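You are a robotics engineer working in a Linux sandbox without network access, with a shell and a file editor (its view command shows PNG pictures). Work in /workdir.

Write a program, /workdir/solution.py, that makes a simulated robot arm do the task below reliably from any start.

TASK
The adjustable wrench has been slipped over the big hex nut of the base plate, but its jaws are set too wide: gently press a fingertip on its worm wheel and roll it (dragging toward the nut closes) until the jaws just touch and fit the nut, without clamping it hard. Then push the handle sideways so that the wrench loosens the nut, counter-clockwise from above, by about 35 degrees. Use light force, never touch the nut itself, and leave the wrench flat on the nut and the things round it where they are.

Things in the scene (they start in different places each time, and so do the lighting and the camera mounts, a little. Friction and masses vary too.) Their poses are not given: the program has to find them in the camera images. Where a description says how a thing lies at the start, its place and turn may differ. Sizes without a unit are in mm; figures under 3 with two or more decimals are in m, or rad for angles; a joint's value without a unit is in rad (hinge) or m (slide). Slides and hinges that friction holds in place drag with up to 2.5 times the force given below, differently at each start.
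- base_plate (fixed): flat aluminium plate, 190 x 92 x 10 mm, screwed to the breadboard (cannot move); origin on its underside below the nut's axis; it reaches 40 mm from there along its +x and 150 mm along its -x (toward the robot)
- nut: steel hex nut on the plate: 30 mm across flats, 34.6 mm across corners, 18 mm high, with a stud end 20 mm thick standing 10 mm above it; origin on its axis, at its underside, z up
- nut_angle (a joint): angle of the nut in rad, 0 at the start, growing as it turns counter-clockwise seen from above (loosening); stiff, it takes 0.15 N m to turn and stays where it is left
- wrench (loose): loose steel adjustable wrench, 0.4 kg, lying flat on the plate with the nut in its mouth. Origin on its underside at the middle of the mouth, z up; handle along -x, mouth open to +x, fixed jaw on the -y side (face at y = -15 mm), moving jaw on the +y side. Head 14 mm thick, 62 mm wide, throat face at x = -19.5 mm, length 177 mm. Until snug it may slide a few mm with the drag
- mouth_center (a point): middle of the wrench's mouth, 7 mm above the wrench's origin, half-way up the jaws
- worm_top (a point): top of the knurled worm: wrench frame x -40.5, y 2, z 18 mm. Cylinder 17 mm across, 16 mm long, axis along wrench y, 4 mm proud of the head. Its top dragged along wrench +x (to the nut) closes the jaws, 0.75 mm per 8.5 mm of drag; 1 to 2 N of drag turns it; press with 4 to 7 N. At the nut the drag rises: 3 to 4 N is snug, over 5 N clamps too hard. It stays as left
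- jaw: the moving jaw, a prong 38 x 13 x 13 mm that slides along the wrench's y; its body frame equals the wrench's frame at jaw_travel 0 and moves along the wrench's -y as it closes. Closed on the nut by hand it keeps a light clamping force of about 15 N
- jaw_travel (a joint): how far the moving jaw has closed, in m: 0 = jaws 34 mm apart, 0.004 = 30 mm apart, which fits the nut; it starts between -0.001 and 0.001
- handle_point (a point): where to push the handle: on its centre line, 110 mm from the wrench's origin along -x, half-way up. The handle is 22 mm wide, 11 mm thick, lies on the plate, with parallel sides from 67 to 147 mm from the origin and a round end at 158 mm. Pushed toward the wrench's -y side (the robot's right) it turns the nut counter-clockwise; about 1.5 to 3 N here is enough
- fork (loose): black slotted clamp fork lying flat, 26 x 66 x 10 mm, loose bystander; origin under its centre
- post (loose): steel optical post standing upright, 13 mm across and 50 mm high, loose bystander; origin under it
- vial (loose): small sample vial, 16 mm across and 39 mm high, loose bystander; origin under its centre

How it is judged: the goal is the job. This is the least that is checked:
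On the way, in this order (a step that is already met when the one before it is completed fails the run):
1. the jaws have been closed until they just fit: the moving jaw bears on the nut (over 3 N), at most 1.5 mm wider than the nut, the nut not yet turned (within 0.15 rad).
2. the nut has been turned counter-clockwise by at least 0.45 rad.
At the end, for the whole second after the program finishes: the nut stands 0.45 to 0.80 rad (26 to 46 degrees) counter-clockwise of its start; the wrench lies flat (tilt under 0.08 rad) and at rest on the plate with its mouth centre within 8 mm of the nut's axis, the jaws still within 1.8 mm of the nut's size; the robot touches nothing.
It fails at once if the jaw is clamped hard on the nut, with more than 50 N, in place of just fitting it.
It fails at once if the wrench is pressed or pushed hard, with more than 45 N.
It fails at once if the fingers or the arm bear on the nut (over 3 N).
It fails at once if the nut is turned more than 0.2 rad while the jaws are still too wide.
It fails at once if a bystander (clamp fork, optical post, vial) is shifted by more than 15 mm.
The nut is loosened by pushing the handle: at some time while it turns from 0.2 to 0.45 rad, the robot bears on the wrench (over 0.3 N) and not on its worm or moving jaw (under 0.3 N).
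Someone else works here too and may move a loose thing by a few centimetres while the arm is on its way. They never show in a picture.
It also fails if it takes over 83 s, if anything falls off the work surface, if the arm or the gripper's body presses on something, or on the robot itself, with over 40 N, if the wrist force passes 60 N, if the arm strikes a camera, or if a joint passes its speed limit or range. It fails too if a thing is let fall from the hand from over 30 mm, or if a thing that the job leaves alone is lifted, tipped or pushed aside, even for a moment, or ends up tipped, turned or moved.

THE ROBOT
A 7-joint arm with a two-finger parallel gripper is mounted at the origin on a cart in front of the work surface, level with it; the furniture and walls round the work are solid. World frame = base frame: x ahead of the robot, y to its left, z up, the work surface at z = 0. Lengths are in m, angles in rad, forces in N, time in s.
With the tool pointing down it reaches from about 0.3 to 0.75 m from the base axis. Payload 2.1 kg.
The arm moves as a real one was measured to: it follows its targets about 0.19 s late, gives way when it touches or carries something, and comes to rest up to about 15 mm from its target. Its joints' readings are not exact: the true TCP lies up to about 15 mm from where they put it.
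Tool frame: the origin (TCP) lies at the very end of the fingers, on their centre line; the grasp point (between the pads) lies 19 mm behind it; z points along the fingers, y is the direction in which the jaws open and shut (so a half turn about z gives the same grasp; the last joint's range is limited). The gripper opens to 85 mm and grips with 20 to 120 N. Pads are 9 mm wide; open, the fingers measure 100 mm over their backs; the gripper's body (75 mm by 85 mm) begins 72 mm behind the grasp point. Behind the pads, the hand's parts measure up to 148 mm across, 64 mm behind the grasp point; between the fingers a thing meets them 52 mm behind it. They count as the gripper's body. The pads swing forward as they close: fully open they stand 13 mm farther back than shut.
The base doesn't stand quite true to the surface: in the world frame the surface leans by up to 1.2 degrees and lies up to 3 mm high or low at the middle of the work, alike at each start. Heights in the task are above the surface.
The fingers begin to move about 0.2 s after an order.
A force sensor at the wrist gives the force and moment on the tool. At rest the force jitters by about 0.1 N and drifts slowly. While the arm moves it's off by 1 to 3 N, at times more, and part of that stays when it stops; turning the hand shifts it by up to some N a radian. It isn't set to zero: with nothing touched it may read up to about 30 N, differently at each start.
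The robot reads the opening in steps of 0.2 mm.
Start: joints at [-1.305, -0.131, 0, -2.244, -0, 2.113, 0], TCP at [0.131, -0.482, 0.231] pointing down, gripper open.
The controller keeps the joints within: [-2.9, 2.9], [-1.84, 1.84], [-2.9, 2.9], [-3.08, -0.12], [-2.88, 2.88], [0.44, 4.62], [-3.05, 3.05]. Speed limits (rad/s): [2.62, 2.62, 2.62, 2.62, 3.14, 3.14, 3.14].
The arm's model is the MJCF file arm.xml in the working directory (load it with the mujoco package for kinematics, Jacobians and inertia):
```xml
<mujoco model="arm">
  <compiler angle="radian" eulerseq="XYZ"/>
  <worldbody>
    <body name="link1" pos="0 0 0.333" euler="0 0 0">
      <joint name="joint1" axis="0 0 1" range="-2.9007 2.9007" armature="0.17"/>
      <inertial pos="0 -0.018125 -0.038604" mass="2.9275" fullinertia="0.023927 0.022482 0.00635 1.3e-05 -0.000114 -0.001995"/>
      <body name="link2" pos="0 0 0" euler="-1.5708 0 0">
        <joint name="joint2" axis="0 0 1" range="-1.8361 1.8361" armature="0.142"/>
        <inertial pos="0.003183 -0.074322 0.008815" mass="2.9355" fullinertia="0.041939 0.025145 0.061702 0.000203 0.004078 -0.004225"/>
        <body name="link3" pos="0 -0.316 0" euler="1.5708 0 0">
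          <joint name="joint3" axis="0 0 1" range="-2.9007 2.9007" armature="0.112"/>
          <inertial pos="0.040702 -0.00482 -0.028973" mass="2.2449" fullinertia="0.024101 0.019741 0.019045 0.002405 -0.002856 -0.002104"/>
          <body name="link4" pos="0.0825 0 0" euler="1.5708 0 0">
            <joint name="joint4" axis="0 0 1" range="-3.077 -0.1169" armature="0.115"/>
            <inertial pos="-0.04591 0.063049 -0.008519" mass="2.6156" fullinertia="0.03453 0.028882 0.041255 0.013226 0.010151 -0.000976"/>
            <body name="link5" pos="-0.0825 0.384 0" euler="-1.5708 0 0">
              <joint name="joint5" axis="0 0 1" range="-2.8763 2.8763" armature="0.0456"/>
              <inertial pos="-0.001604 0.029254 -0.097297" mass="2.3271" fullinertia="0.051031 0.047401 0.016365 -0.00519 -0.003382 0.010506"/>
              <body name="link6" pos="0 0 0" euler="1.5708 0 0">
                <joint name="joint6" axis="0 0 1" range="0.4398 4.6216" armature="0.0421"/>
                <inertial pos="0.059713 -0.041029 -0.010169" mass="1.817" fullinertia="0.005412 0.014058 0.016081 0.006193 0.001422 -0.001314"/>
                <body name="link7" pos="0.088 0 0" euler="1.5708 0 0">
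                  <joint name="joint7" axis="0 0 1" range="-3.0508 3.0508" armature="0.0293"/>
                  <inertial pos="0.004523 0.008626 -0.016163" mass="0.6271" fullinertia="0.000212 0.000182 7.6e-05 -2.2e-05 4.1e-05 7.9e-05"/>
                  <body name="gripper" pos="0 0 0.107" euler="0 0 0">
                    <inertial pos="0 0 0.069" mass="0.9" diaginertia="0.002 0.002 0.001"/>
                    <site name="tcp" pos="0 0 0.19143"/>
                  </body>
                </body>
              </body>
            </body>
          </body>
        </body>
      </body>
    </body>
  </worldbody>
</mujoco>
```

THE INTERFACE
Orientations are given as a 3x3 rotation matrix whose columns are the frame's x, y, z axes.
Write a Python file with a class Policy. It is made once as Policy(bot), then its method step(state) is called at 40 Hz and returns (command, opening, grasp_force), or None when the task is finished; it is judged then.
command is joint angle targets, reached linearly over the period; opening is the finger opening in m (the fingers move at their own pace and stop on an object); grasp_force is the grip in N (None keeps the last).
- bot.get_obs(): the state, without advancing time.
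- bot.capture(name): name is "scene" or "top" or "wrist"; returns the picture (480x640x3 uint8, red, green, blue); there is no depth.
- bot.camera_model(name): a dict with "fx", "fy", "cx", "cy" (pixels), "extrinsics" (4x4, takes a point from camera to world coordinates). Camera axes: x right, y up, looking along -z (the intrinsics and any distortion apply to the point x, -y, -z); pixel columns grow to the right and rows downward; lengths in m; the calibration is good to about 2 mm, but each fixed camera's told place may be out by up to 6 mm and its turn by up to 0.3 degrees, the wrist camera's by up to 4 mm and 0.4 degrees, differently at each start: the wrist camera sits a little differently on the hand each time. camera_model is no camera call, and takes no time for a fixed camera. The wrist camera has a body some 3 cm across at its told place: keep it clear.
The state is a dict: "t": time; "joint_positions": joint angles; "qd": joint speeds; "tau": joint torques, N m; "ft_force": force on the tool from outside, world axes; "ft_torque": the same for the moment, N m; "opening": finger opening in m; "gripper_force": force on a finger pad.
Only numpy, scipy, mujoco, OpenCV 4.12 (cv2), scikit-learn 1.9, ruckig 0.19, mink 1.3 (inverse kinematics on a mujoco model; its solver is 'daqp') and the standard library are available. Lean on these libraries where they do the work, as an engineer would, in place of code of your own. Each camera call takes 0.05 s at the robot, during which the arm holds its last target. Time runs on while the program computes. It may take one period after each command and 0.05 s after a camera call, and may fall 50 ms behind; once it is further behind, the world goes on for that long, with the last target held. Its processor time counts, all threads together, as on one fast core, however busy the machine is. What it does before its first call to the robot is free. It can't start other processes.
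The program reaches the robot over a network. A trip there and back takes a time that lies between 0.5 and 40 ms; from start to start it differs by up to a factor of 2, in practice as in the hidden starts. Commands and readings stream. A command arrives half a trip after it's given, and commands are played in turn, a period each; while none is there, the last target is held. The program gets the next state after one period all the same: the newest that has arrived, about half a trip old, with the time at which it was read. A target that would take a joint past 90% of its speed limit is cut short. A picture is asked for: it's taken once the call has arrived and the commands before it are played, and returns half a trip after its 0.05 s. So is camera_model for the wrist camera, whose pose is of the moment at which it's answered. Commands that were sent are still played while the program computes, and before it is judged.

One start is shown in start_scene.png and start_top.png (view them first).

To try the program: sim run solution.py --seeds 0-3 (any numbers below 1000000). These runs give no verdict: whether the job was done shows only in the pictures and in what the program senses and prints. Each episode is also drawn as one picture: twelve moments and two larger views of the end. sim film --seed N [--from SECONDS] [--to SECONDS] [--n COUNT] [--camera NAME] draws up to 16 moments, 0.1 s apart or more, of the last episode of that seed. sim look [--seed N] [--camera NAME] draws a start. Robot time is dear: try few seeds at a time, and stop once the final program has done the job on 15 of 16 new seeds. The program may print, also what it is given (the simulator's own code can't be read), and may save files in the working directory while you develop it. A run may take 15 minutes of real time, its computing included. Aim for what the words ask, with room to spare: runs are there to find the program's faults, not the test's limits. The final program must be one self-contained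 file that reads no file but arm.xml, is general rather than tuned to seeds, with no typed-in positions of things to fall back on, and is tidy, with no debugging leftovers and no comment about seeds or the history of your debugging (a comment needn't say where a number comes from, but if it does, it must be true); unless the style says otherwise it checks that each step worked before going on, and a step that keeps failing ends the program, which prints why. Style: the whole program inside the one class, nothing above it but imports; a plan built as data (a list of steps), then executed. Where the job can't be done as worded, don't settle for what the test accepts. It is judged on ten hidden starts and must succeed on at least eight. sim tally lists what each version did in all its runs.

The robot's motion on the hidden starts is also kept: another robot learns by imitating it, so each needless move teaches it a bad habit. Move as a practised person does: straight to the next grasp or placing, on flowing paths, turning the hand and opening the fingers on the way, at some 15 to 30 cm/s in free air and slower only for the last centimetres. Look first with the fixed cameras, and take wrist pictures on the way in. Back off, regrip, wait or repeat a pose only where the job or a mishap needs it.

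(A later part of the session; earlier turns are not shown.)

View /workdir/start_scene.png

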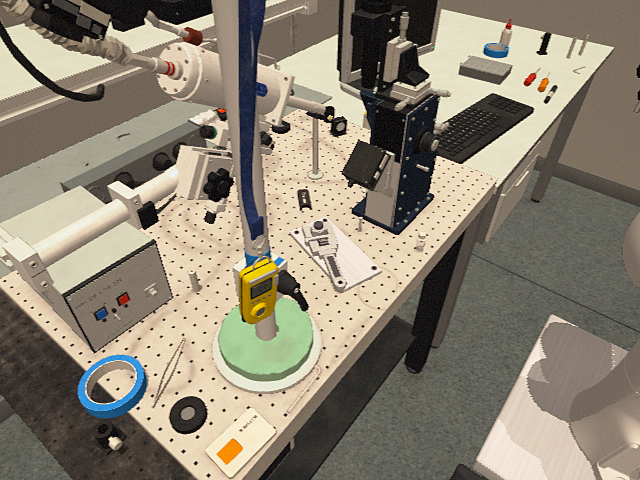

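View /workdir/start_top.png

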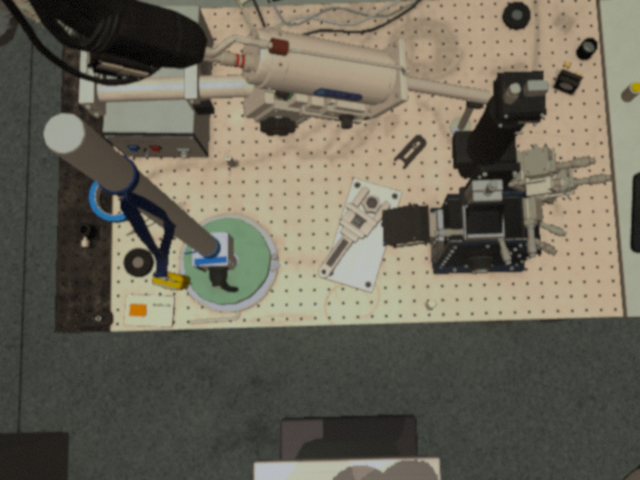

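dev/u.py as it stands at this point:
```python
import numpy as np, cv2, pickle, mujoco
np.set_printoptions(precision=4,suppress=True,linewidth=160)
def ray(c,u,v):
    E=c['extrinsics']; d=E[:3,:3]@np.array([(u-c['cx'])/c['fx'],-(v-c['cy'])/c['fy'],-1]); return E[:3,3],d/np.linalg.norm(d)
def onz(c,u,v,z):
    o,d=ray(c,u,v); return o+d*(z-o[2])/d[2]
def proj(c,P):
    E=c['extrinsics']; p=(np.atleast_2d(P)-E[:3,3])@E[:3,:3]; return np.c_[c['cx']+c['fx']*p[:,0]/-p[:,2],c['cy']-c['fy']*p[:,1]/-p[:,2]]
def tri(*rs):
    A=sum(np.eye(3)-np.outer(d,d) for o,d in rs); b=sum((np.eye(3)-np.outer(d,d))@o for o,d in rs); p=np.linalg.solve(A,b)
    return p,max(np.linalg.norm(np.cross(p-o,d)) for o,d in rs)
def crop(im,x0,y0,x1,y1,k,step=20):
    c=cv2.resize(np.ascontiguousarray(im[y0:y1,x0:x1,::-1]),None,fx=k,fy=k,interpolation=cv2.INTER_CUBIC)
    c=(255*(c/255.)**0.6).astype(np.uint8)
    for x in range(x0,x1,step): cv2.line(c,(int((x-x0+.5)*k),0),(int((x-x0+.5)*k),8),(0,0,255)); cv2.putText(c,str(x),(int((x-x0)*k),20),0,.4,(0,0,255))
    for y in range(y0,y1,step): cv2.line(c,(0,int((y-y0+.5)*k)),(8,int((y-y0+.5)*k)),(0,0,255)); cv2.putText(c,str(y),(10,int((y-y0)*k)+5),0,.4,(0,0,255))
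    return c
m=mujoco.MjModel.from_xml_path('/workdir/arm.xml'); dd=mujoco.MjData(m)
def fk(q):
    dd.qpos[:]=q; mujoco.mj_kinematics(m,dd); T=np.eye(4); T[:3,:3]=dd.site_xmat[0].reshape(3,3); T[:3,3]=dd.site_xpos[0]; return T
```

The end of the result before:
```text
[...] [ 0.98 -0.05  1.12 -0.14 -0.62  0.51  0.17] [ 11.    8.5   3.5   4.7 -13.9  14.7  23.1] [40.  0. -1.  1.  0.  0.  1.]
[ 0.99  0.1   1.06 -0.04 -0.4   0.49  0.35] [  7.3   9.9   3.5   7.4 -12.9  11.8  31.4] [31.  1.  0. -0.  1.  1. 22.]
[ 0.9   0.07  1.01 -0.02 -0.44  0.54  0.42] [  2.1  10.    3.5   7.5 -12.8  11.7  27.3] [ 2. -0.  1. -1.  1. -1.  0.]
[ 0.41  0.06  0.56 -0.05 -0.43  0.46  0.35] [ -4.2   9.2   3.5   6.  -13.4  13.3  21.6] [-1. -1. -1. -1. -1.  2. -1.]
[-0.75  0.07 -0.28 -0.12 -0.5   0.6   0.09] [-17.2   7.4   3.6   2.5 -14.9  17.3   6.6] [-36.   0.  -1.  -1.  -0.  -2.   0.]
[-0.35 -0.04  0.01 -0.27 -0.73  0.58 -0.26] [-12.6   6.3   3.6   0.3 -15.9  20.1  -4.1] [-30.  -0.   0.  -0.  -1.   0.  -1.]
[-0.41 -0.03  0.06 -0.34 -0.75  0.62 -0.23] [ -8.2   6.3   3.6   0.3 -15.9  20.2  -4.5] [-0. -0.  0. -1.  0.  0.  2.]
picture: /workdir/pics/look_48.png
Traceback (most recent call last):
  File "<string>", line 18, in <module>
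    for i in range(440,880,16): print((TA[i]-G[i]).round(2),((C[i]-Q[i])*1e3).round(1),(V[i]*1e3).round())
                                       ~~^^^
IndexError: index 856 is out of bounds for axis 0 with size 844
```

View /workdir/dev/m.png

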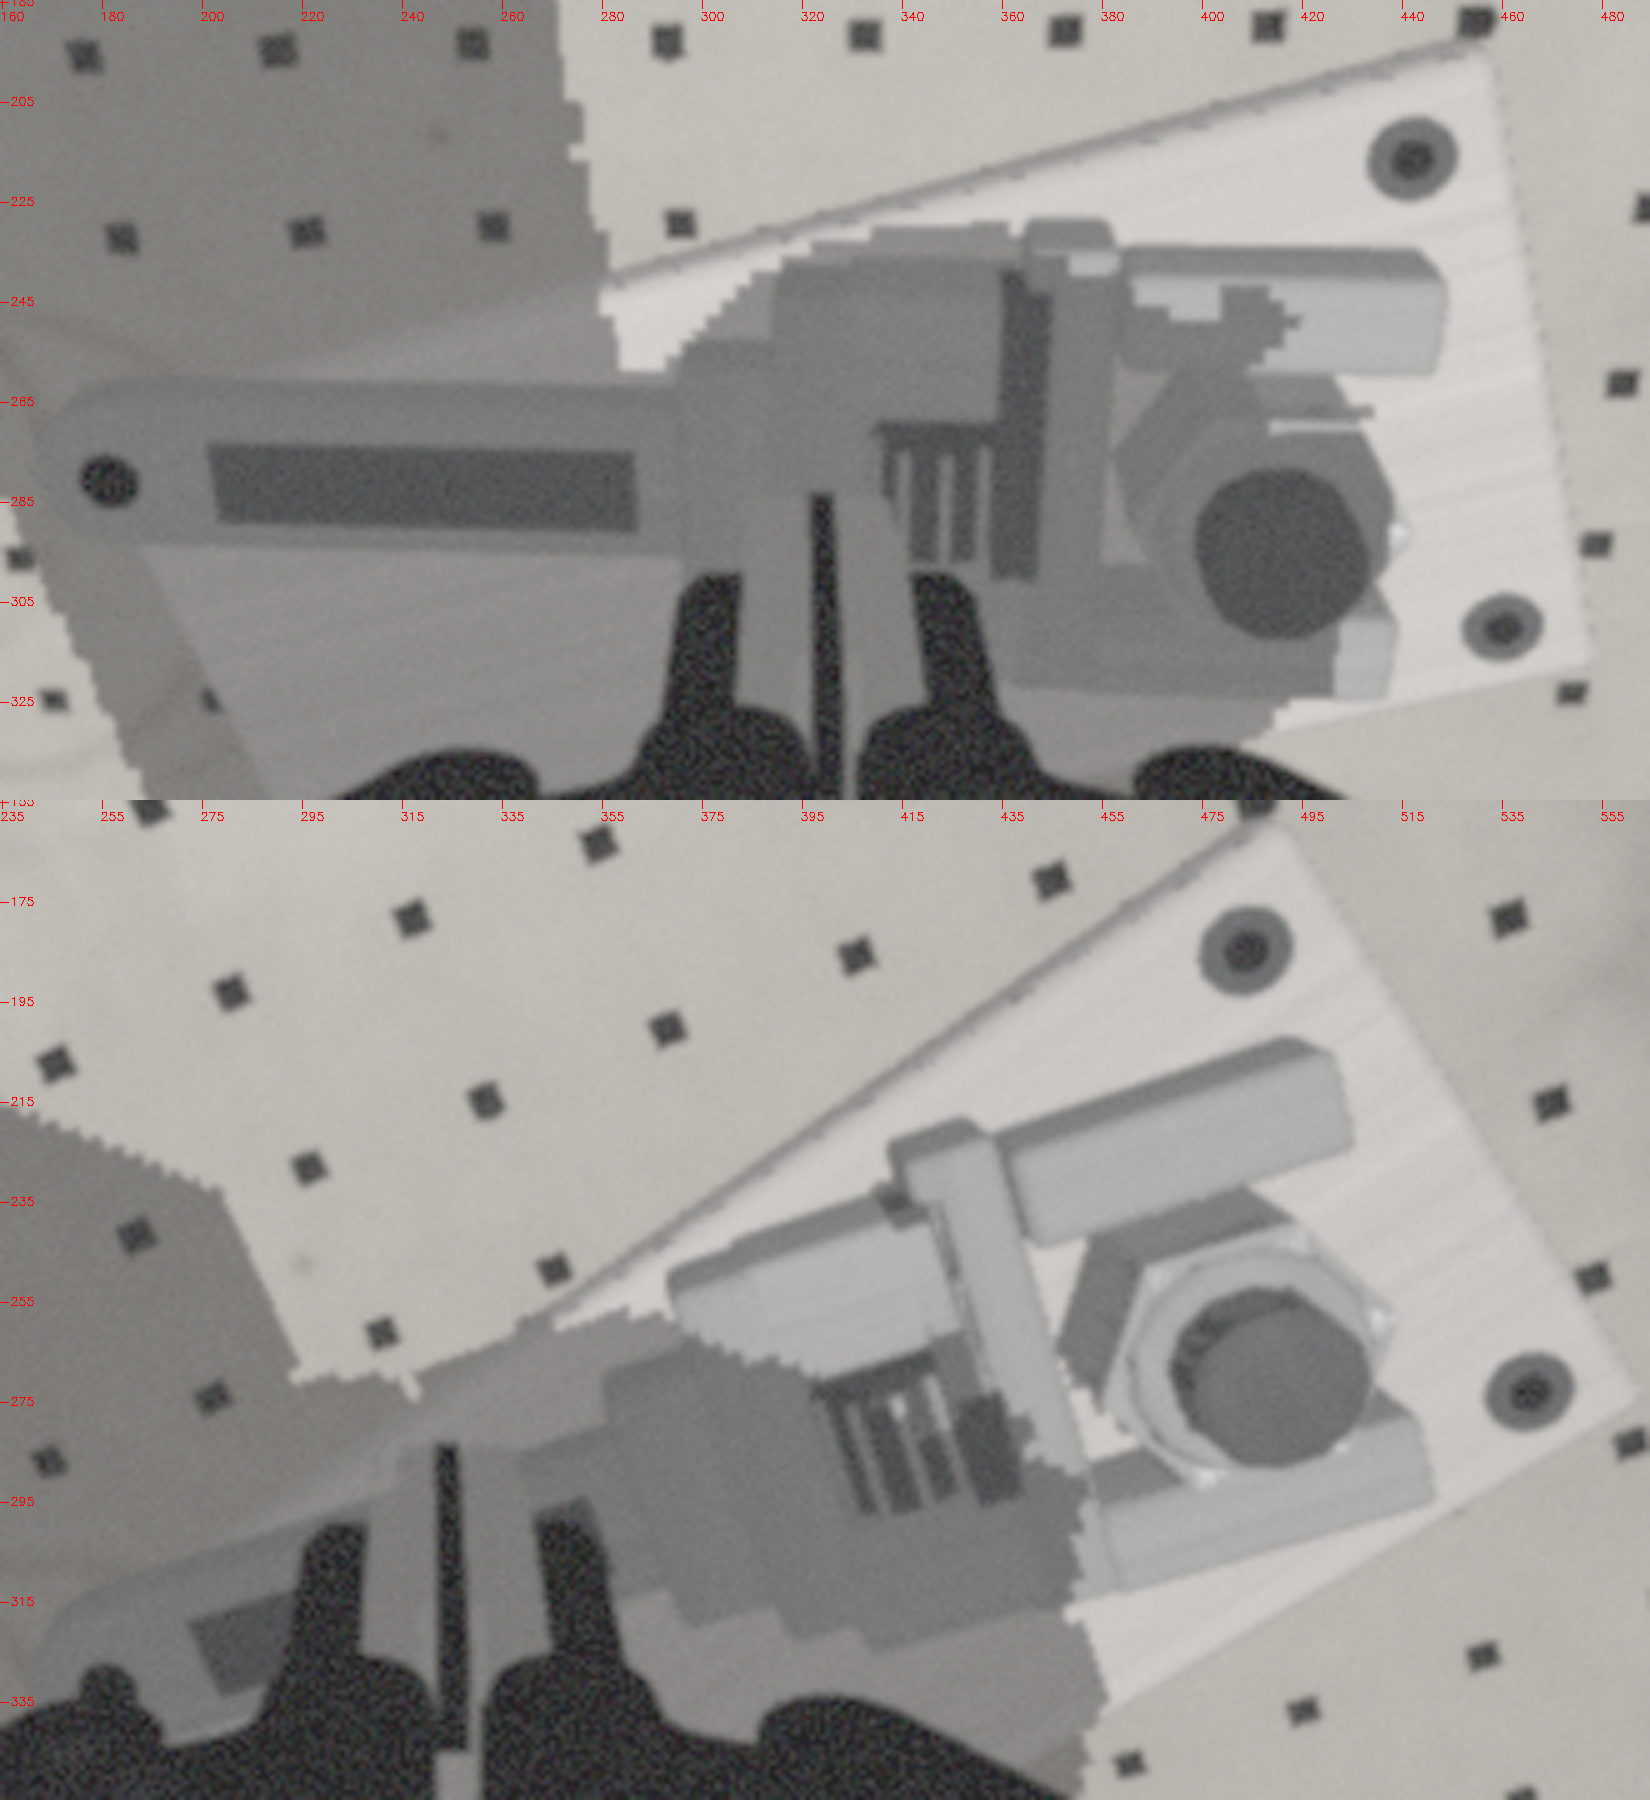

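```bash
cd /workdir/dev; cat > idf.py <<'E'
from u import *
from scipy.signal import lfilter
log,pics=pickle.load(open('ex1.pkl','rb'))
Q=np.array([s['joint_positions'] for s,_ in log]);V=np.array([s['qd'] for s,_ in log]);TA=np.array([s['tau'] for s,_ in log]);C=np.array([q for _,q in log]);t=np.array([s['t'] for s,_ in log])
G=[];Js=[]
for q,v in zip(Q,V):
  dd.qpos[:]=q;dd.qvel[:]=v;mujoco.mj_forward(m,dd);G.append(dd.qfrc_bias.copy());J=np.zeros((6,7));mujoco.mj_jacSite(m,dd,J[:3],J[3:],0);Js.append(J)
G=np.array(G);tt=np.arange(0,t[-1]+.1,.001)
res=[]
for dl in (.025,.04,.055,.07,.085,.1):
 for tf in (.001,.02,.04,.06,.08):
  Cf=np.array([np.interp(tt,t+dl,c) for c in C.T]).T;a=np.exp(-.001/tf);Cf=lfilter([1-a],[1,-a],Cf-C[0],axis=0)+C[0];Cf=Cf[(t*1000).astype(int)]
  A=[];b=[]
  for i in range(5,len(Q)):
    e=Cf[i]-Q[i];J=Js[i];v=V[i]
    A.append(np.c_[np.diag(e),-np.diag(v),J[:3].T@J[:3]@e,J[3:].T@J[3:]@e,-J[:3].T@J[:3]@v,-J[3:].T@J[3:]@v,np.eye(7)]);b.append(TA[i]-G[i])
  A=np.vstack(A);b=np.concatenate(b);x=np.linalg.lstsq(A,b,rcond=None)[0];res.append(((A@x-b).std(),dl,tf,x.round(2),(A@x-b).reshape(-1,7).std(0),(A@x-b).reshape(-1,7)))
res.sort(key=lambda r:r[0])
for r in res[:4]:print(*r[:5])
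print(res[0][5][::20].round(2))
E
python idf.py; cd ..; python -c "
import cv2,numpy as np
ims=[cv2.imread(f'pics/look_{i}.png')[130:335,260:460] for i in range(9,49)]
cv2.imwrite('dev/m.png',np.vstack([np.hstack(ims[i:i+8]) for i in range(0,40,8)]))
"
```

View /workdir/dev/m.png

```text
0.2264039662102168 0.07 0.06 [ 65.95  59.29  38.82  31.65  32.33  19.62   9.97   6.86  11.21  -6.59   5.99   3.84   1.43   1.22 148.03  14.12  10.95   0.73   0.42  -0.45   0.46  -0.41
  -0.06  -0.06  -0.05] [0.2475 0.2791 0.2925 0.335  0.0679 0.0818 0.103 ]
0.2264349643186949 0.055 0.08 [ 65.77  59.47  38.44  31.66  32.53  19.59   9.97   6.49  10.91  -6.81   5.78   3.64   1.31   1.16 147.78  14.14  10.36   0.67   0.42  -0.45   0.46  -0.41
  -0.06  -0.06  -0.05] [0.247  0.2789 0.2922 0.3366 0.0667 0.0819 0.1011]
0.22649189496099711 0.085 0.04 [ 65.99  58.92  39.08  31.58  32.23  19.64   9.97   7.22  11.44  -6.44   6.18   4.04   1.55   1.27 147.99  14.07  11.58   0.79   0.42  -0.45   0.46  -0.41
  -0.07  -0.06  -0.05] [0.2487 0.2791 0.2931 0.3334 0.0689 0.0814 0.1046]
0.22654744951197278 0.1 0.02 [ 66.01  58.37  39.2   31.44  32.22  19.66   9.99   7.56  11.61  -6.36   6.32   4.23   1.67   1.32 147.78  14.    12.26   0.85   0.42  -0.45   0.46  -0.41
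  -0.07  -0.06  -0.05] [0.2495 0.2794 0.2938 0.332  0.0691 0.0808 0.1054]
[[ 0.78 -0.05  1.04 -0.36 -0.03  0.05 -0.04]
 [ 0.29  0.11  0.17 -0.5  -0.02 -0.18 -0.06]
 [ 0.09  0.18  0.18 -0.51  0.   -0.1  -0.01]
 [-0.11  0.11 -0.12 -0.52  0.07 -0.1  -0.05]
 [-0.21 -0.18 -0.15 -0.17  0.06 -0.11 -0.19]
 [ 0.42  0.41  0.67 -0.46  0.03  0.04  0.05]
 [ 0.3  -0.09  0.2  -0.46 -0.05 -0.03  0.03]
 [ 0.28  0.15  0.09 -0.15 -0.05  0.06  0.03]
 [ 0.32  0.29  0.13 -0.06 -0.    0.08  0.01]
 [-0.11 -0.1  -0.18  0.33  0.02  0.13 -0.02]
 [-0.07 -0.16 -0.22  0.18  0.19 -0.01 -0.01]
 [-0.02  0.07 -0.15  0.18 -0.04  0.1  -0.03]
 [-0.08  0.05 -0.15  0.14 -0.01  0.07 -0.02]
 [ 0.21 -0.34 -0.    0.55 -0.08  0.09 -0.05]
 [ 0.12 -0.29  0.06  0.31 -0.05 -0.01  0.03]
 [ 0.04 -0.19  0.18  0.35 -0.02  0.01 -0.03]
 [ 0.08 -0.3   0.29  0.4  -0.08  0.04  0.1 ]
 [ 0.16 -0.06  0.35  0.04  0.07 -0.15  0.35]
 [ 0.37 -0.26  0.62  0.13 -0.07 -0.07  0.02]
 [ 0.53 -0.38  0.66  0.19 -0.04 -0.1   0.03]
 [ 0.07  0.34  0.08 -0.34 -0.03 -0.01 -0.24]
 [ 0.1   0.23  0.02 -0.06 -0.11  0.07 -0.36]
 [-0.21  0.27 -0.31 -0.12 -0.03 -0.01  0.03]
 [-0.28  0.31 -0.29 -0.15  0.02  0.02  0.01]
 [-0.26 -0.22 -0.32  0.27  0.05 -0.05  0.03]
 [-0.38 -0.03 -0.31 -0.08  0.06 -0.28 -0.01]
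 [-0.36 -0.17 -0.33 -0.01  0.07 -0.22  0.04]
 [-0.31  0.18 -0.28 -0.23 -0.06 -0.05 -0.01]
 [-0.17  0.14 -0.16 -0.05  0.05  0.1   0.02]
 [-0.14  0.21 -0.19 -0.18  0.    0.01 -0.01]
 [-0.06  0.36 -0.19 -0.33 -0.01  0.02 -0.  ]
 [-0.15  0.74 -0.17 -0.74 -0.04 -0.11  0.09]
 [-0.15  0.54 -0.26 -0.64 -0.05 -0.01  0.1 ]
 [-0.14  0.39 -0.13 -0.45  0.02 -0.13 -0.01]
 [-0.24 -0.45 -0.14  0.35  0.1   0.05 -0.04]
 [-0.16 -0.36 -0.13  0.32  0.06  0.06  0.05]
 [-0.25 -0.23 -0.23  0.38  0.05  0.15  0.12]
 [-0.19 -0.21 -0.14  0.31  0.01  0.07 -0.11]
 [-0.3  -0.15 -0.24  0.36 -0.02  0.04  0.02]
 [-0.2  -0.2  -0.27  0.28  0.02  0.02  0.05]
 [ 0.35 -0.24  0.57  0.33 -0.12  0.07 -0.01]
 [ 0.21 -0.31  0.36  0.42 -0.02  0.06  0.04]]
```

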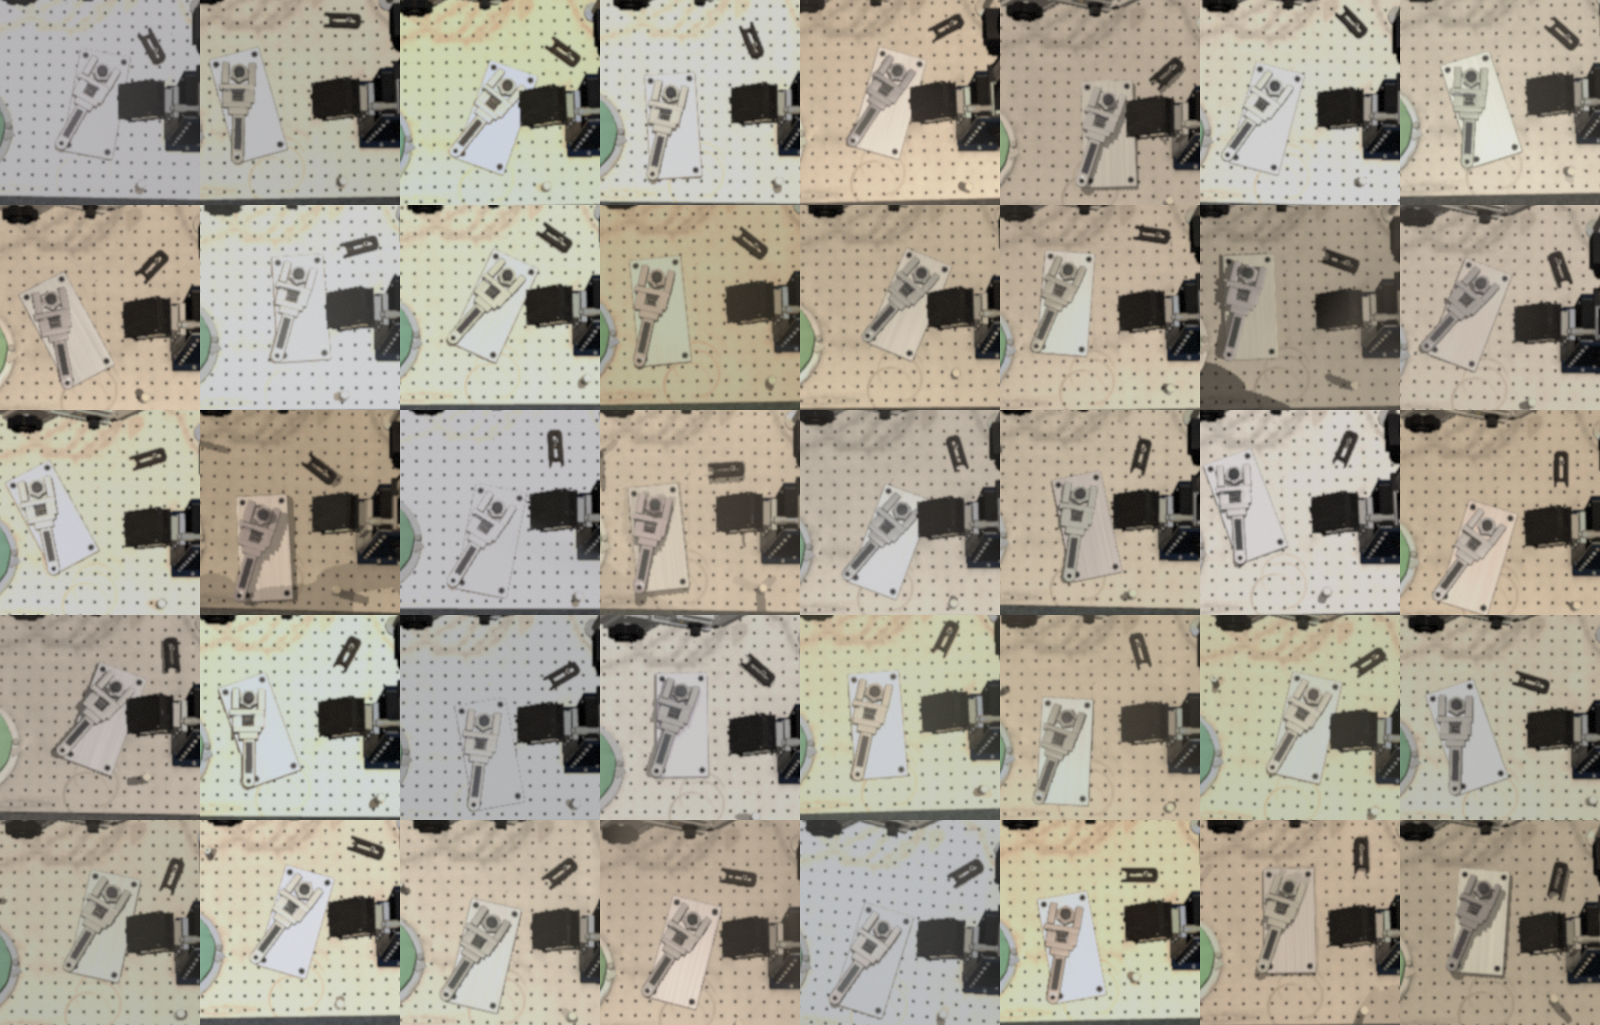

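```bash
cd /workdir/dev; cat > idf.py <<'E'
from u import *
from scipy.signal import lfilter
log,pics=pickle.load(open('ex1.pkl','rb'))
Q=np.array([s['joint_positions'] for s,_ in log]);V=np.array([s['qd'] for s,_ in log]);TA=np.array([s['tau'] for s,_ in log]);C=np.array([q for _,q in log]);t=np.array([s['t'] for s,_ in log])
tt=np.arange(0,t[-1]+.1,.001)
res=[]
for off in (0,.09,.19143,.298):
 G=[];Js=[]
 for q,v in zip(Q,V):
  dd.qpos[:]=q;dd.qvel[:]=v;mujoco.mj_forward(m,dd);G.append(dd.qfrc_bias.copy());J=np.zeros((6,7));mujoco.mj_jac(m,dd,J[:3],J[3:],dd.site_xpos[0]-off*dd.site_xmat[0].reshape(3,3)[:,2],m.site_bodyid[0]);Js.append(J)
 G=np.array(G)
 for dl in (.025,.04,.055,.07,.085):
  for tf in (.001,.02,.04):
   Cf=np.array([np.interp(tt,t+dl,c) for c in C.T]).T;a=np.exp(-.001/tf);Cf=lfilter([1-a],[1,-a],Cf-C[0],axis=0)+C[0];Cf=Cf[(t*1000).astype(int)]
   A=[];b=[]
   for i in range(5,len(Q)):
    e=Cf[i]-Q[i];J=Js[i];v=V[i]
    A.append(np.c_[np.diag(e),-np.diag(v),J.T*(J@e),-J.T*(J@v),np.eye(7)]);b.append(TA[i]-G[i])
   A=np.vstack(A);b=np.concatenate(b);x=np.linalg.lstsq(A,b,rcond=None)[0];res.append(((A@x-b).std(),off,dl,tf,x.round(2),(A@x-b).reshape(-1,7).std(0)))
res.sort(key=lambda r:r[0])
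for r in res[:4]:print(*r)
# friction vs velocity
F=TA-G
for j in range(7):
  print(j+1,[ (lo,round(F[(V[:,j]>lo)&(V[:,j]<hi),j].mean(),2),round(F[(V[:,j]>lo)&(V[:,j]<hi),j].std(),2)) for lo,hi in [(-.3,-.1),(-.1,-.03),(-.03,-.008),(.008,.03),(.03,.1),(.1,.3),(.3,1)] if ((V[:,j]>lo)&(V[:,j]<hi)).any()])
E
python idf.py | sed 's/np.float64//g'
```

```text
0.09455330771359231 0.19143 0.085 0.04 [ 38.39  31.92  48.44  24.29  32.98  27.12   9.09   4.26   7.57   4.59   5.82   3.44   2.59   1.05 397.35 392.73 388.66  19.48  11.41  16.83  33.47  32.95
  42.93   1.42   1.15   2.01   0.14  -0.41   0.14  -0.43  -0.02  -0.03  -0.03] [0.1119 0.1025 0.1259 0.1233 0.0587 0.0505 0.0502]
0.1013765918103527 0.19143 0.07 0.04 [ 39.45  29.53  47.33  24.15  33.37  26.97   8.86   4.95   7.38   3.56   5.96   3.84   2.93   1.16 390.4  372.5  387.47  18.13  11.1   16.94  40.03  36.04
  47.57   1.78   1.18   2.28   0.15  -0.42   0.16  -0.42  -0.02  -0.03  -0.03] [0.1227 0.1167 0.1304 0.1304 0.0614 0.0531 0.0515]
0.10284312714326004 0.19143 0.085 0.02 [ 39.48  29.02  47.41  24.03  33.37  26.94   8.85   5.16   7.4    3.68   6.04   4.01   3.07   1.2  388.12 371.64 386.19  17.92  11.03  16.91  41.71  37.81
  49.07   1.88   1.13   2.38   0.16  -0.42   0.16  -0.41  -0.02  -0.03  -0.03] [0.123  0.122  0.1303 0.1318 0.0634 0.0543 0.0519]
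0.12046699034286956 0.19143 0.055 0.04 [ 39.8   26.54  46.61  24.13  33.48  26.66   8.63   5.58   6.94   2.38   6.06   4.16   3.18   1.26 377.8  349.61 386.37  16.77  10.8   16.83  45.86  38.17
  52.37   2.17   1.32   2.51   0.17  -0.42   0.17  -0.4   -0.02  -0.03  -0.03] [0.1433 0.1528 0.1396 0.1539 0.0848 0.0628 0.0584]
1 [(-0.1, (-0.51), (0.14)), (-0.03, (-0.52), (0.17)), (0.008, (0.95), (0.16)), (0.03, (0.86), (0.21)), (0.1, (0.39), (0.34)), (0.3, (0.32), (0.41))]
2 [(-0.3, (-2.17), (0.52)), (-0.1, (-2.21), (0.66)), (-0.03, (-2.23), (0.3)), (0.008, (0.04), (0.34)), (0.03, (0.03), (0.53)), (0.1, (-0.02), (1.05)), (0.3, (-0.44), (0.93))]
3 [(-0.03, (-0.15), (0.07)), (0.008, (0.34), (0.04))]
4 [(-0.3, (-0.79), (0.18)), (-0.1, (-1.0), (0.3)), (-0.03, (-1.13), (0.19)), (0.008, (0.82), (0.12)), (0.03, (0.83), (0.22)), (0.1, (0.9), (0.36)), (0.3, (1.23), (0.28))]
5 [(-0.3, (-1.11), (0.08)), (-0.1, (-1.12), (0.09)), (-0.03, (-1.12), (0.05)), (0.008, (1.17), (0.04)), (0.03, (1.21), (0.08)), (0.1, (1.2), (0.07)), (0.3, (1.18), (0.06))]
6 [(-0.3, (-0.39), (0.04)), (-0.1, (-0.45), (0.08)), (-0.03, (-0.43), (0.08)), (0.008, (0.84), (0.04)), (0.03, (0.84), (0.05)), (0.1, (0.84), (0.05)), (0.3, (0.85), (0.06))]
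7 [(-0.3, (-0.38), (0.04)), (-0.1, (-0.4), (0.03)), (-0.03, (-0.42), (0.04)), (0.008, (0.39), (0.05)), (0.03, (0.42), (0.04)), (0.1, (0.4), (0.05)), (0.3, (0.4), (0.06))]
```

```bash
cd /workdir/dev; cat > geo.py <<'E'
from u import *
from scipy.optimize import least_squares
from scipy.spatial.transform import Rotation as Ro
log,pics=pickle.load(open('ex1.pkl','rb'))
a=lambda x,y:(160+x/5-.5,185+y/5-.5); b=lambda x,y:(235+x/5-.5,155+(y-800)/5-.5)
A=pics[2]['wrist'][1];B=pics[3]['wrist'][1]
obs=[(A,a(109,482),(-147,0,11)),(A,a(1102,563),(-19.5,-15,14)),(B,b(1090,1497),(-19.5,-15,14))]
W=lambda x,P:np.array(P)/1e3@Ro.from_euler('z',x[3]).as_matrix().T+x[:3]
r=least_squares(lambda x:np.concatenate([proj(c,W(x,P))[0]-p for c,p,P in obs]),[.6,0,.01,0]);print(r.x,r.fun);x=r.x
def back(c,p,z): return ((onz(c,*p,x[2]+z/1e3)-x[:3])@Ro.from_euler('z',x[3]).as_matrix()*1e3).round(1)
for n,p,z in [('inlay',(207,442),11),('',(633,452),11),('',(637,533),11),('',(218,522),11),('hole',(80,482),11),('',(138,482),11),('win',(872,422),14),('',(1000,424),14),('slot',(1003,270),14),('',(1051,295),14),('',(1037,580),14),('',(992,580),14),('jaw',(1447,283),13),('',(1437,375),13),('',(1420,250),0),('fix',(1388,697),14),('stud',(1197,555),28),('',(1369,560),28),('',(1283,640),28),('head',(775,262),0),('',(1110,220),0),('',(1025,220),0)]: print(n,back(A,a(*p),z))
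for n,p,z in [('jaw',(1333,1055),13),('',(1354,1148),13),('',(1040,1245),13),('',(1010,1155),13),('',(1290,1036),0),('fix',(1435,1497),14),('',(1418,1415),14),('rail',(903,1167),14),('',(992,1140),14),('head',(670,1298),14),('win',(810,1382),14),('',(930,1350),14),('slot',(985,1507),14),('',(1025,1497),14),('stud',(1370,1375),28),('',(1280,1467),28),('corner',(875,1652),14),('',(795,1640),14),('',(690,1628),14)]: print(n,back(B,b(*p),z))
out=[]
for i in (0,1,3,9):
  X,Y=np.meshgrid(np.arange(-165,35,.125),np.arange(40,-40,-.125)); uv=proj(pics[i]['wrist'][1],W(x,np.c_[X.ravel(),Y.ravel(),X.ravel()*0+14])).astype('f').reshape(*X.shape,2)
  im=cv2.remap(pics[i]['wrist'][0],uv,None,cv2.INTER_CUBIC);out.append(cv2.resize(np.clip((np.log(im.mean(2)+5)-3)*110,0,255).astype('u1'),None,fx=.6,fy=.6))
cv2.imwrite('m.png',np.vstack([np.hstack(out[:2]),np.hstack(out[2:]),cv2.resize(np.hstack([np.clip(pics[i]['wrist'][0][265:345,285:365].mean(2)*2.2,0,255) for i in (0,4,7,9)]),(1920,480),interpolation=cv2.INTER_NEAREST)]))
T=fk(pics[2]['st']['joint_positions']);print(proj(A,np.array([[0,0,0],[-.0045,0,0],[.0045,0,0],[-.0045,0,-.038]])@T[:3,:3].T+T[:3,3]))
E
python geo.py
```

View /workdir/dev/m.png

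```text
[ 0.6221 -0.011   0.0169  0.0032] [ 0.4773 -0.0406 -2.3932  3.2252  0.7604 -3.459 ]
inlay [-133.4    5.7   11. ]
 [-78.3   3.3  11. ]
 [-78.6  -8.9  11. ]
 [-134.    -6.3   11. ]
hole [-151.2    0.    11. ]
 [-143.5   -0.1   11. ]
win [-47.5   8.7  14. ]
 [-31.5   8.1  14. ]
slot [-31.5  29.2  14. ]
 [-25.7  25.7  14. ]
 [-26.4 -15.   14. ]
 [-32.2 -14.9  14. ]
jaw [22.  25.9 13. ]
 [22.2 13.5 13. ]
 [22.9 24.7  0. ]
fix [ 20.9 -34.3  14. ]
stud [-9.1 -2.4 28. ]
 [11.4 -3.4 28. ]
 [  2.1 -14.8  28. ]
head [-59.6  24.8   0. ]
 [-16.7  29.7   0. ]
 [-27.5  29.9   0. ]
jaw [20.7 26.6 13. ]
 [20.4 14.8 13. ]
 [-17.1  16.6  13. ]
 [-17.3  28.7  13. ]
 [21.7 26.   0. ]
fix [ 19.2 -32.6  14. ]
 [ 19.6 -20.9  14. ]
rail [-29.6  32.2  14. ]
 [-18.9  31.6  14. ]
head [-60.5  26.8  14. ]
win [-48.2  10.3  14. ]
 [-33.4   9.   14. ]
slot [-33.1 -13.7  14. ]
 [-28.1 -14.2  14. ]
stud [10.  -5.4 28. ]
 [ -2.1 -12.8  28. ]
corner [-52.  -28.4  14. ]
 [-61.1 -23.   14. ]
 [-73.  -16.5  14. ]
[[320.2241 284.7764]
 [320.2151 277.043 ]
 [320.2329 292.4108]
 [320.1571 310.4316]]
[ WARN:0@0.786] global loadsave.cpp:1063 imwrite_ Unsupported depth image for selected encoder is fallbacked to CV_8U.
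```

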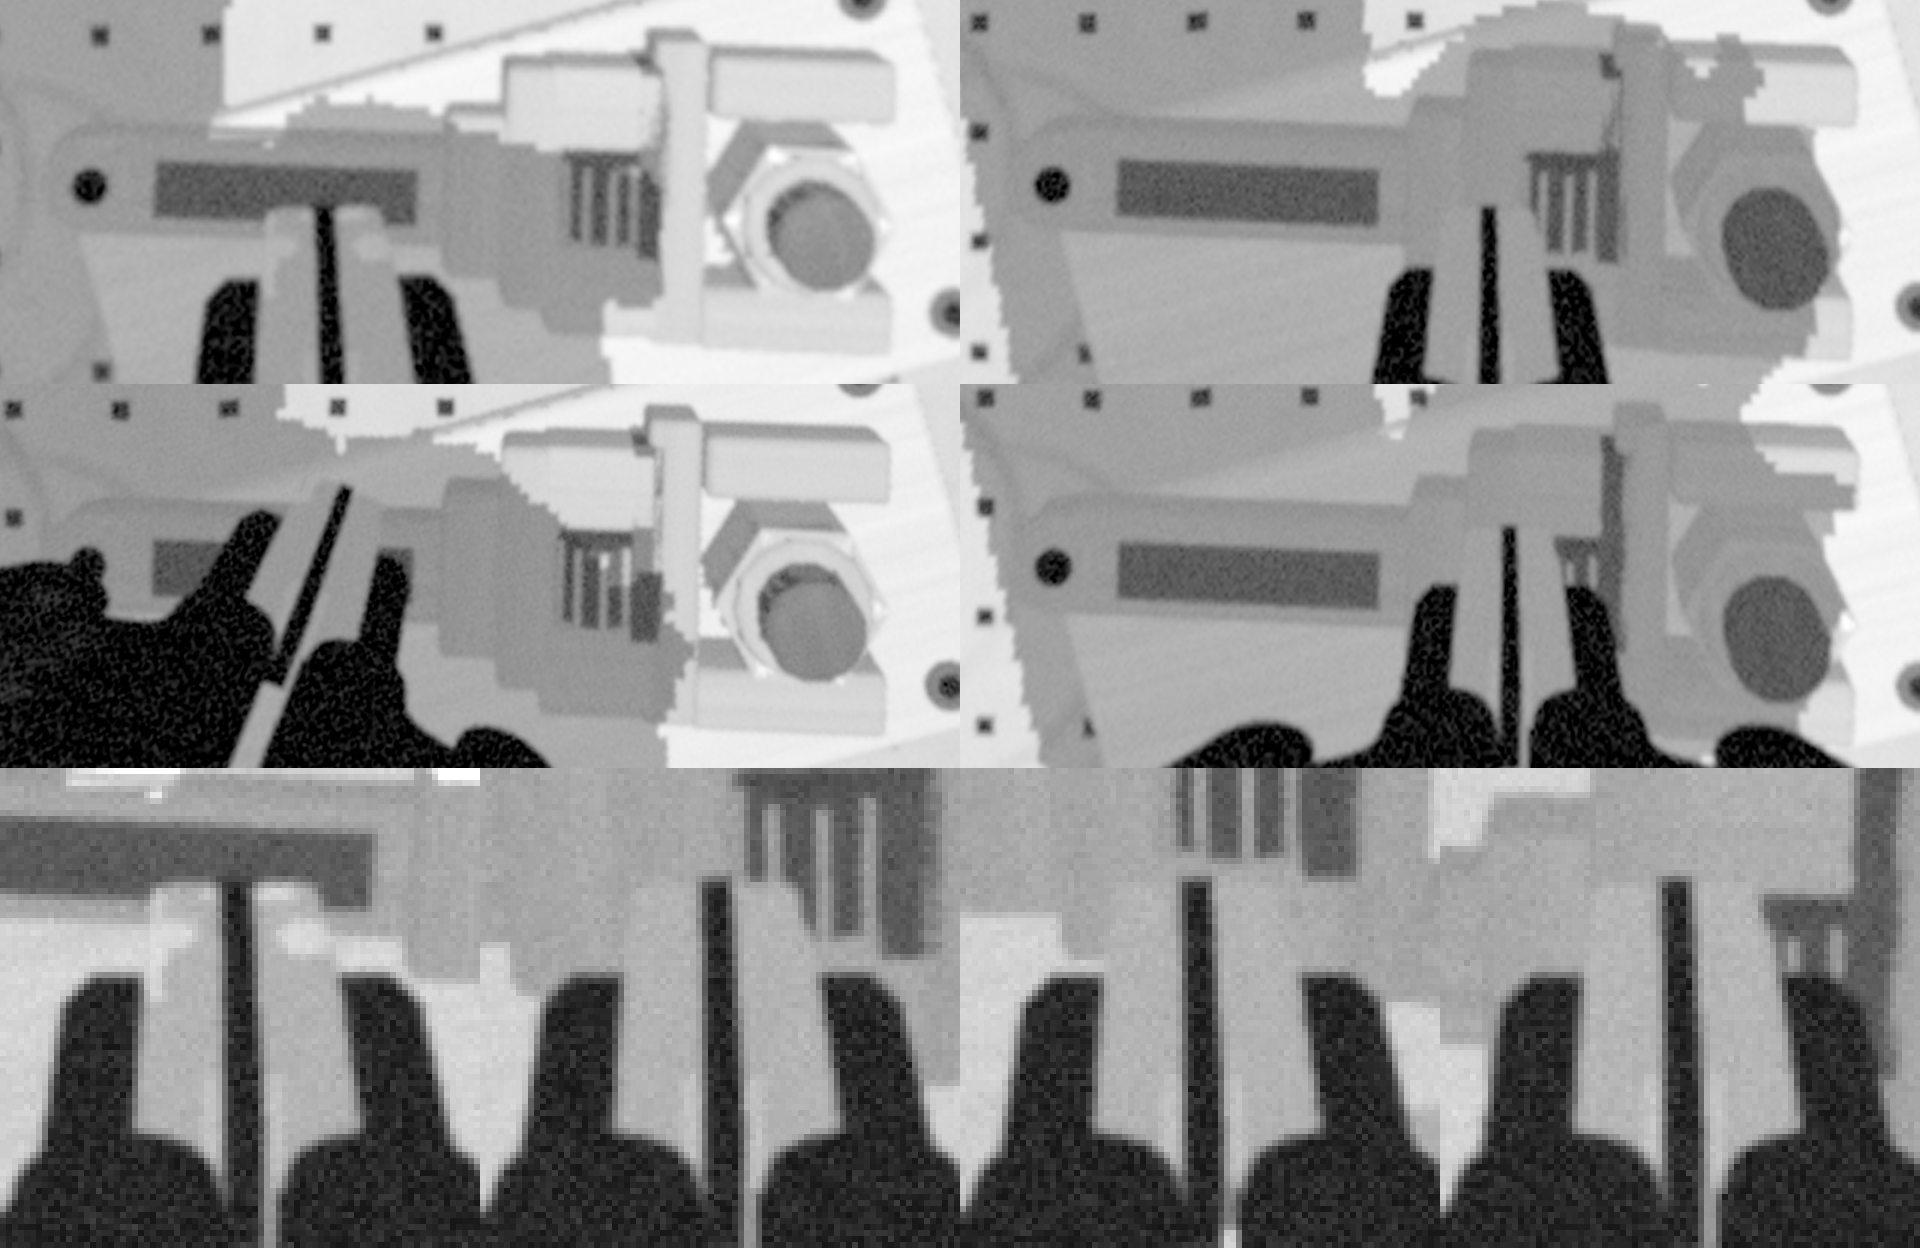

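```bash
cd /workdir/dev; python - <<'E'
s=open('geo.py').read()
i=s.index('obs=[');j=s.index('def back')
s=s[:i]+'''W=lambda x,P:np.array(P)/1e3@Ro.from_euler('z',x[3]).as_matrix().T+x[:3]
def obs(x): return [(A,a(109,482),(-147,0,11)),(A,a(207,442),(x[4],x[6],11)),(A,a(633,452),(x[5],x[6],11)),(A,a(637,533),(x[5],-x[6],11)),(A,a(218,522),(x[4],-x[6],11)),(A,a(1447,283),(19,32+x[7],13.5)),(A,a(1437,375),(19,19+x[7],13.5))]
r=least_squares(lambda x:np.concatenate([proj(c,W(x,P))[0]-p for c,p,P in obs(x)]),[.6,0,.01,0,-133,-79,6,0],x_scale=[.001]*4+[1]*4);print(r.x,r.fun);x=r.x
'''+s[j:]
open('geo.py','w').write(s)
E
python geo.py 2>/dev/null
cat > stats.py <<'E'
from u import *
import time
d=pickle.load(open('cap0.pkl','rb'));T=d['top'][1];ref=cv2.cvtColor(d['top'][0],cv2.COLOR_RGB2GRAY)
sift=cv2.SIFT_create();k0,d0=sift.detectAndCompute(ref,None);out=[]
for i in list(range(1,7))+list(range(9,49)):
  im=cv2.imread(f'../pics/look_{i}.png');k,dd_=sift.detectAndCompute(cv2.cvtColor(im,cv2.COLOR_BGR2GRAY),None)
  ms=[a for a,b in cv2.BFMatcher().knnMatch(dd_,d0,2) if a.distance<.7*b.distance]
  H,mk=cv2.estimateAffinePartial2D(np.float32([k[a.queryIdx].pt for a in ms]),np.float32([k0[a.trainIdx].pt for a in ms]))
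  out.append(cv2.warpAffine(im,H,(640,480))[:,:,::-1].copy())
pickle.dump((out,T),open('tops.pkl','wb'));cv2.imwrite('m.png',cv2.resize(np.mean(out,0).astype('u1')[:,:,::-1],None,fx=2,fy=2))
E
python stats.py
```

View /workdir/dev/m.png

```text
[   0.6231   -0.0155    0.0194   -0.0381 -133.6021  -79.0449    5.9773    0.9717] [ 0.0576 -0.1576 -0.0699  0.1506  0.1412 -0.0727 -0.1392 -0.1647  0.0632  0.2357  0.6873 -0.5653 -0.756   0.5885]
inlay [-133.5    6.1   11. ]
 [-79.1   5.9  11. ]
 [-79.   -6.1  11. ]
 [-133.6   -5.8   11. ]
hole [-150.8   -0.2   11. ]
 [-143.3   -0.    11. ]
win [-49.   12.6  14. ]
 [-33.2  12.7  14. ]
slot [-34.   33.4  14. ]
 [-28.1  30.3  14. ]
 [-27.2 -10.   14. ]
 [-33.  -10.1  14. ]
jaw [18.9 32.4 13. ]
 [19.6 20.1 13. ]
 [19.9 31.2 -0. ]
fix [ 20.2 -27.   14. ]
stud [-10.7   3.3  28. ]
 [ 9.5  3.2 28. ]
 [ 0.9 -8.4 28. ]
head [-61.6  27.8   0. ]
 [-19.5  34.5   0. ]
 [-30.1  34.2   0. ]
jaw [17.4 32.8 13. ]
 [17.6 21.2 13. ]
 [-19.4  21.4  13. ]
 [-20.1  33.3  13. ]
 [18.5 32.2 -0. ]
fix [ 18.4 -25.6  14. ]
 [ 18.3 -14.1  14. ]
rail [-32.4  36.3  14. ]
 [-21.9  36.1  14. ]
head [-62.7  29.7  14. ]
win [-49.9  13.9  14. ]
 [-35.2  13.2  14. ]
slot [-34.   -9.1  14. ]
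 [-29.   -9.4  14. ]
stud [ 8.1  1.  28. ]
 [-3.5 -6.9 28. ]
corner [-52.1 -24.4  14. ]
 [-61.2 -19.5  14. ]
 [-73.3 -13.5  14. ]
[[320.2241 284.7764]
 [320.2151 277.043 ]
 [320.2329 292.4108]
 [320.1571 310.4316]]
```

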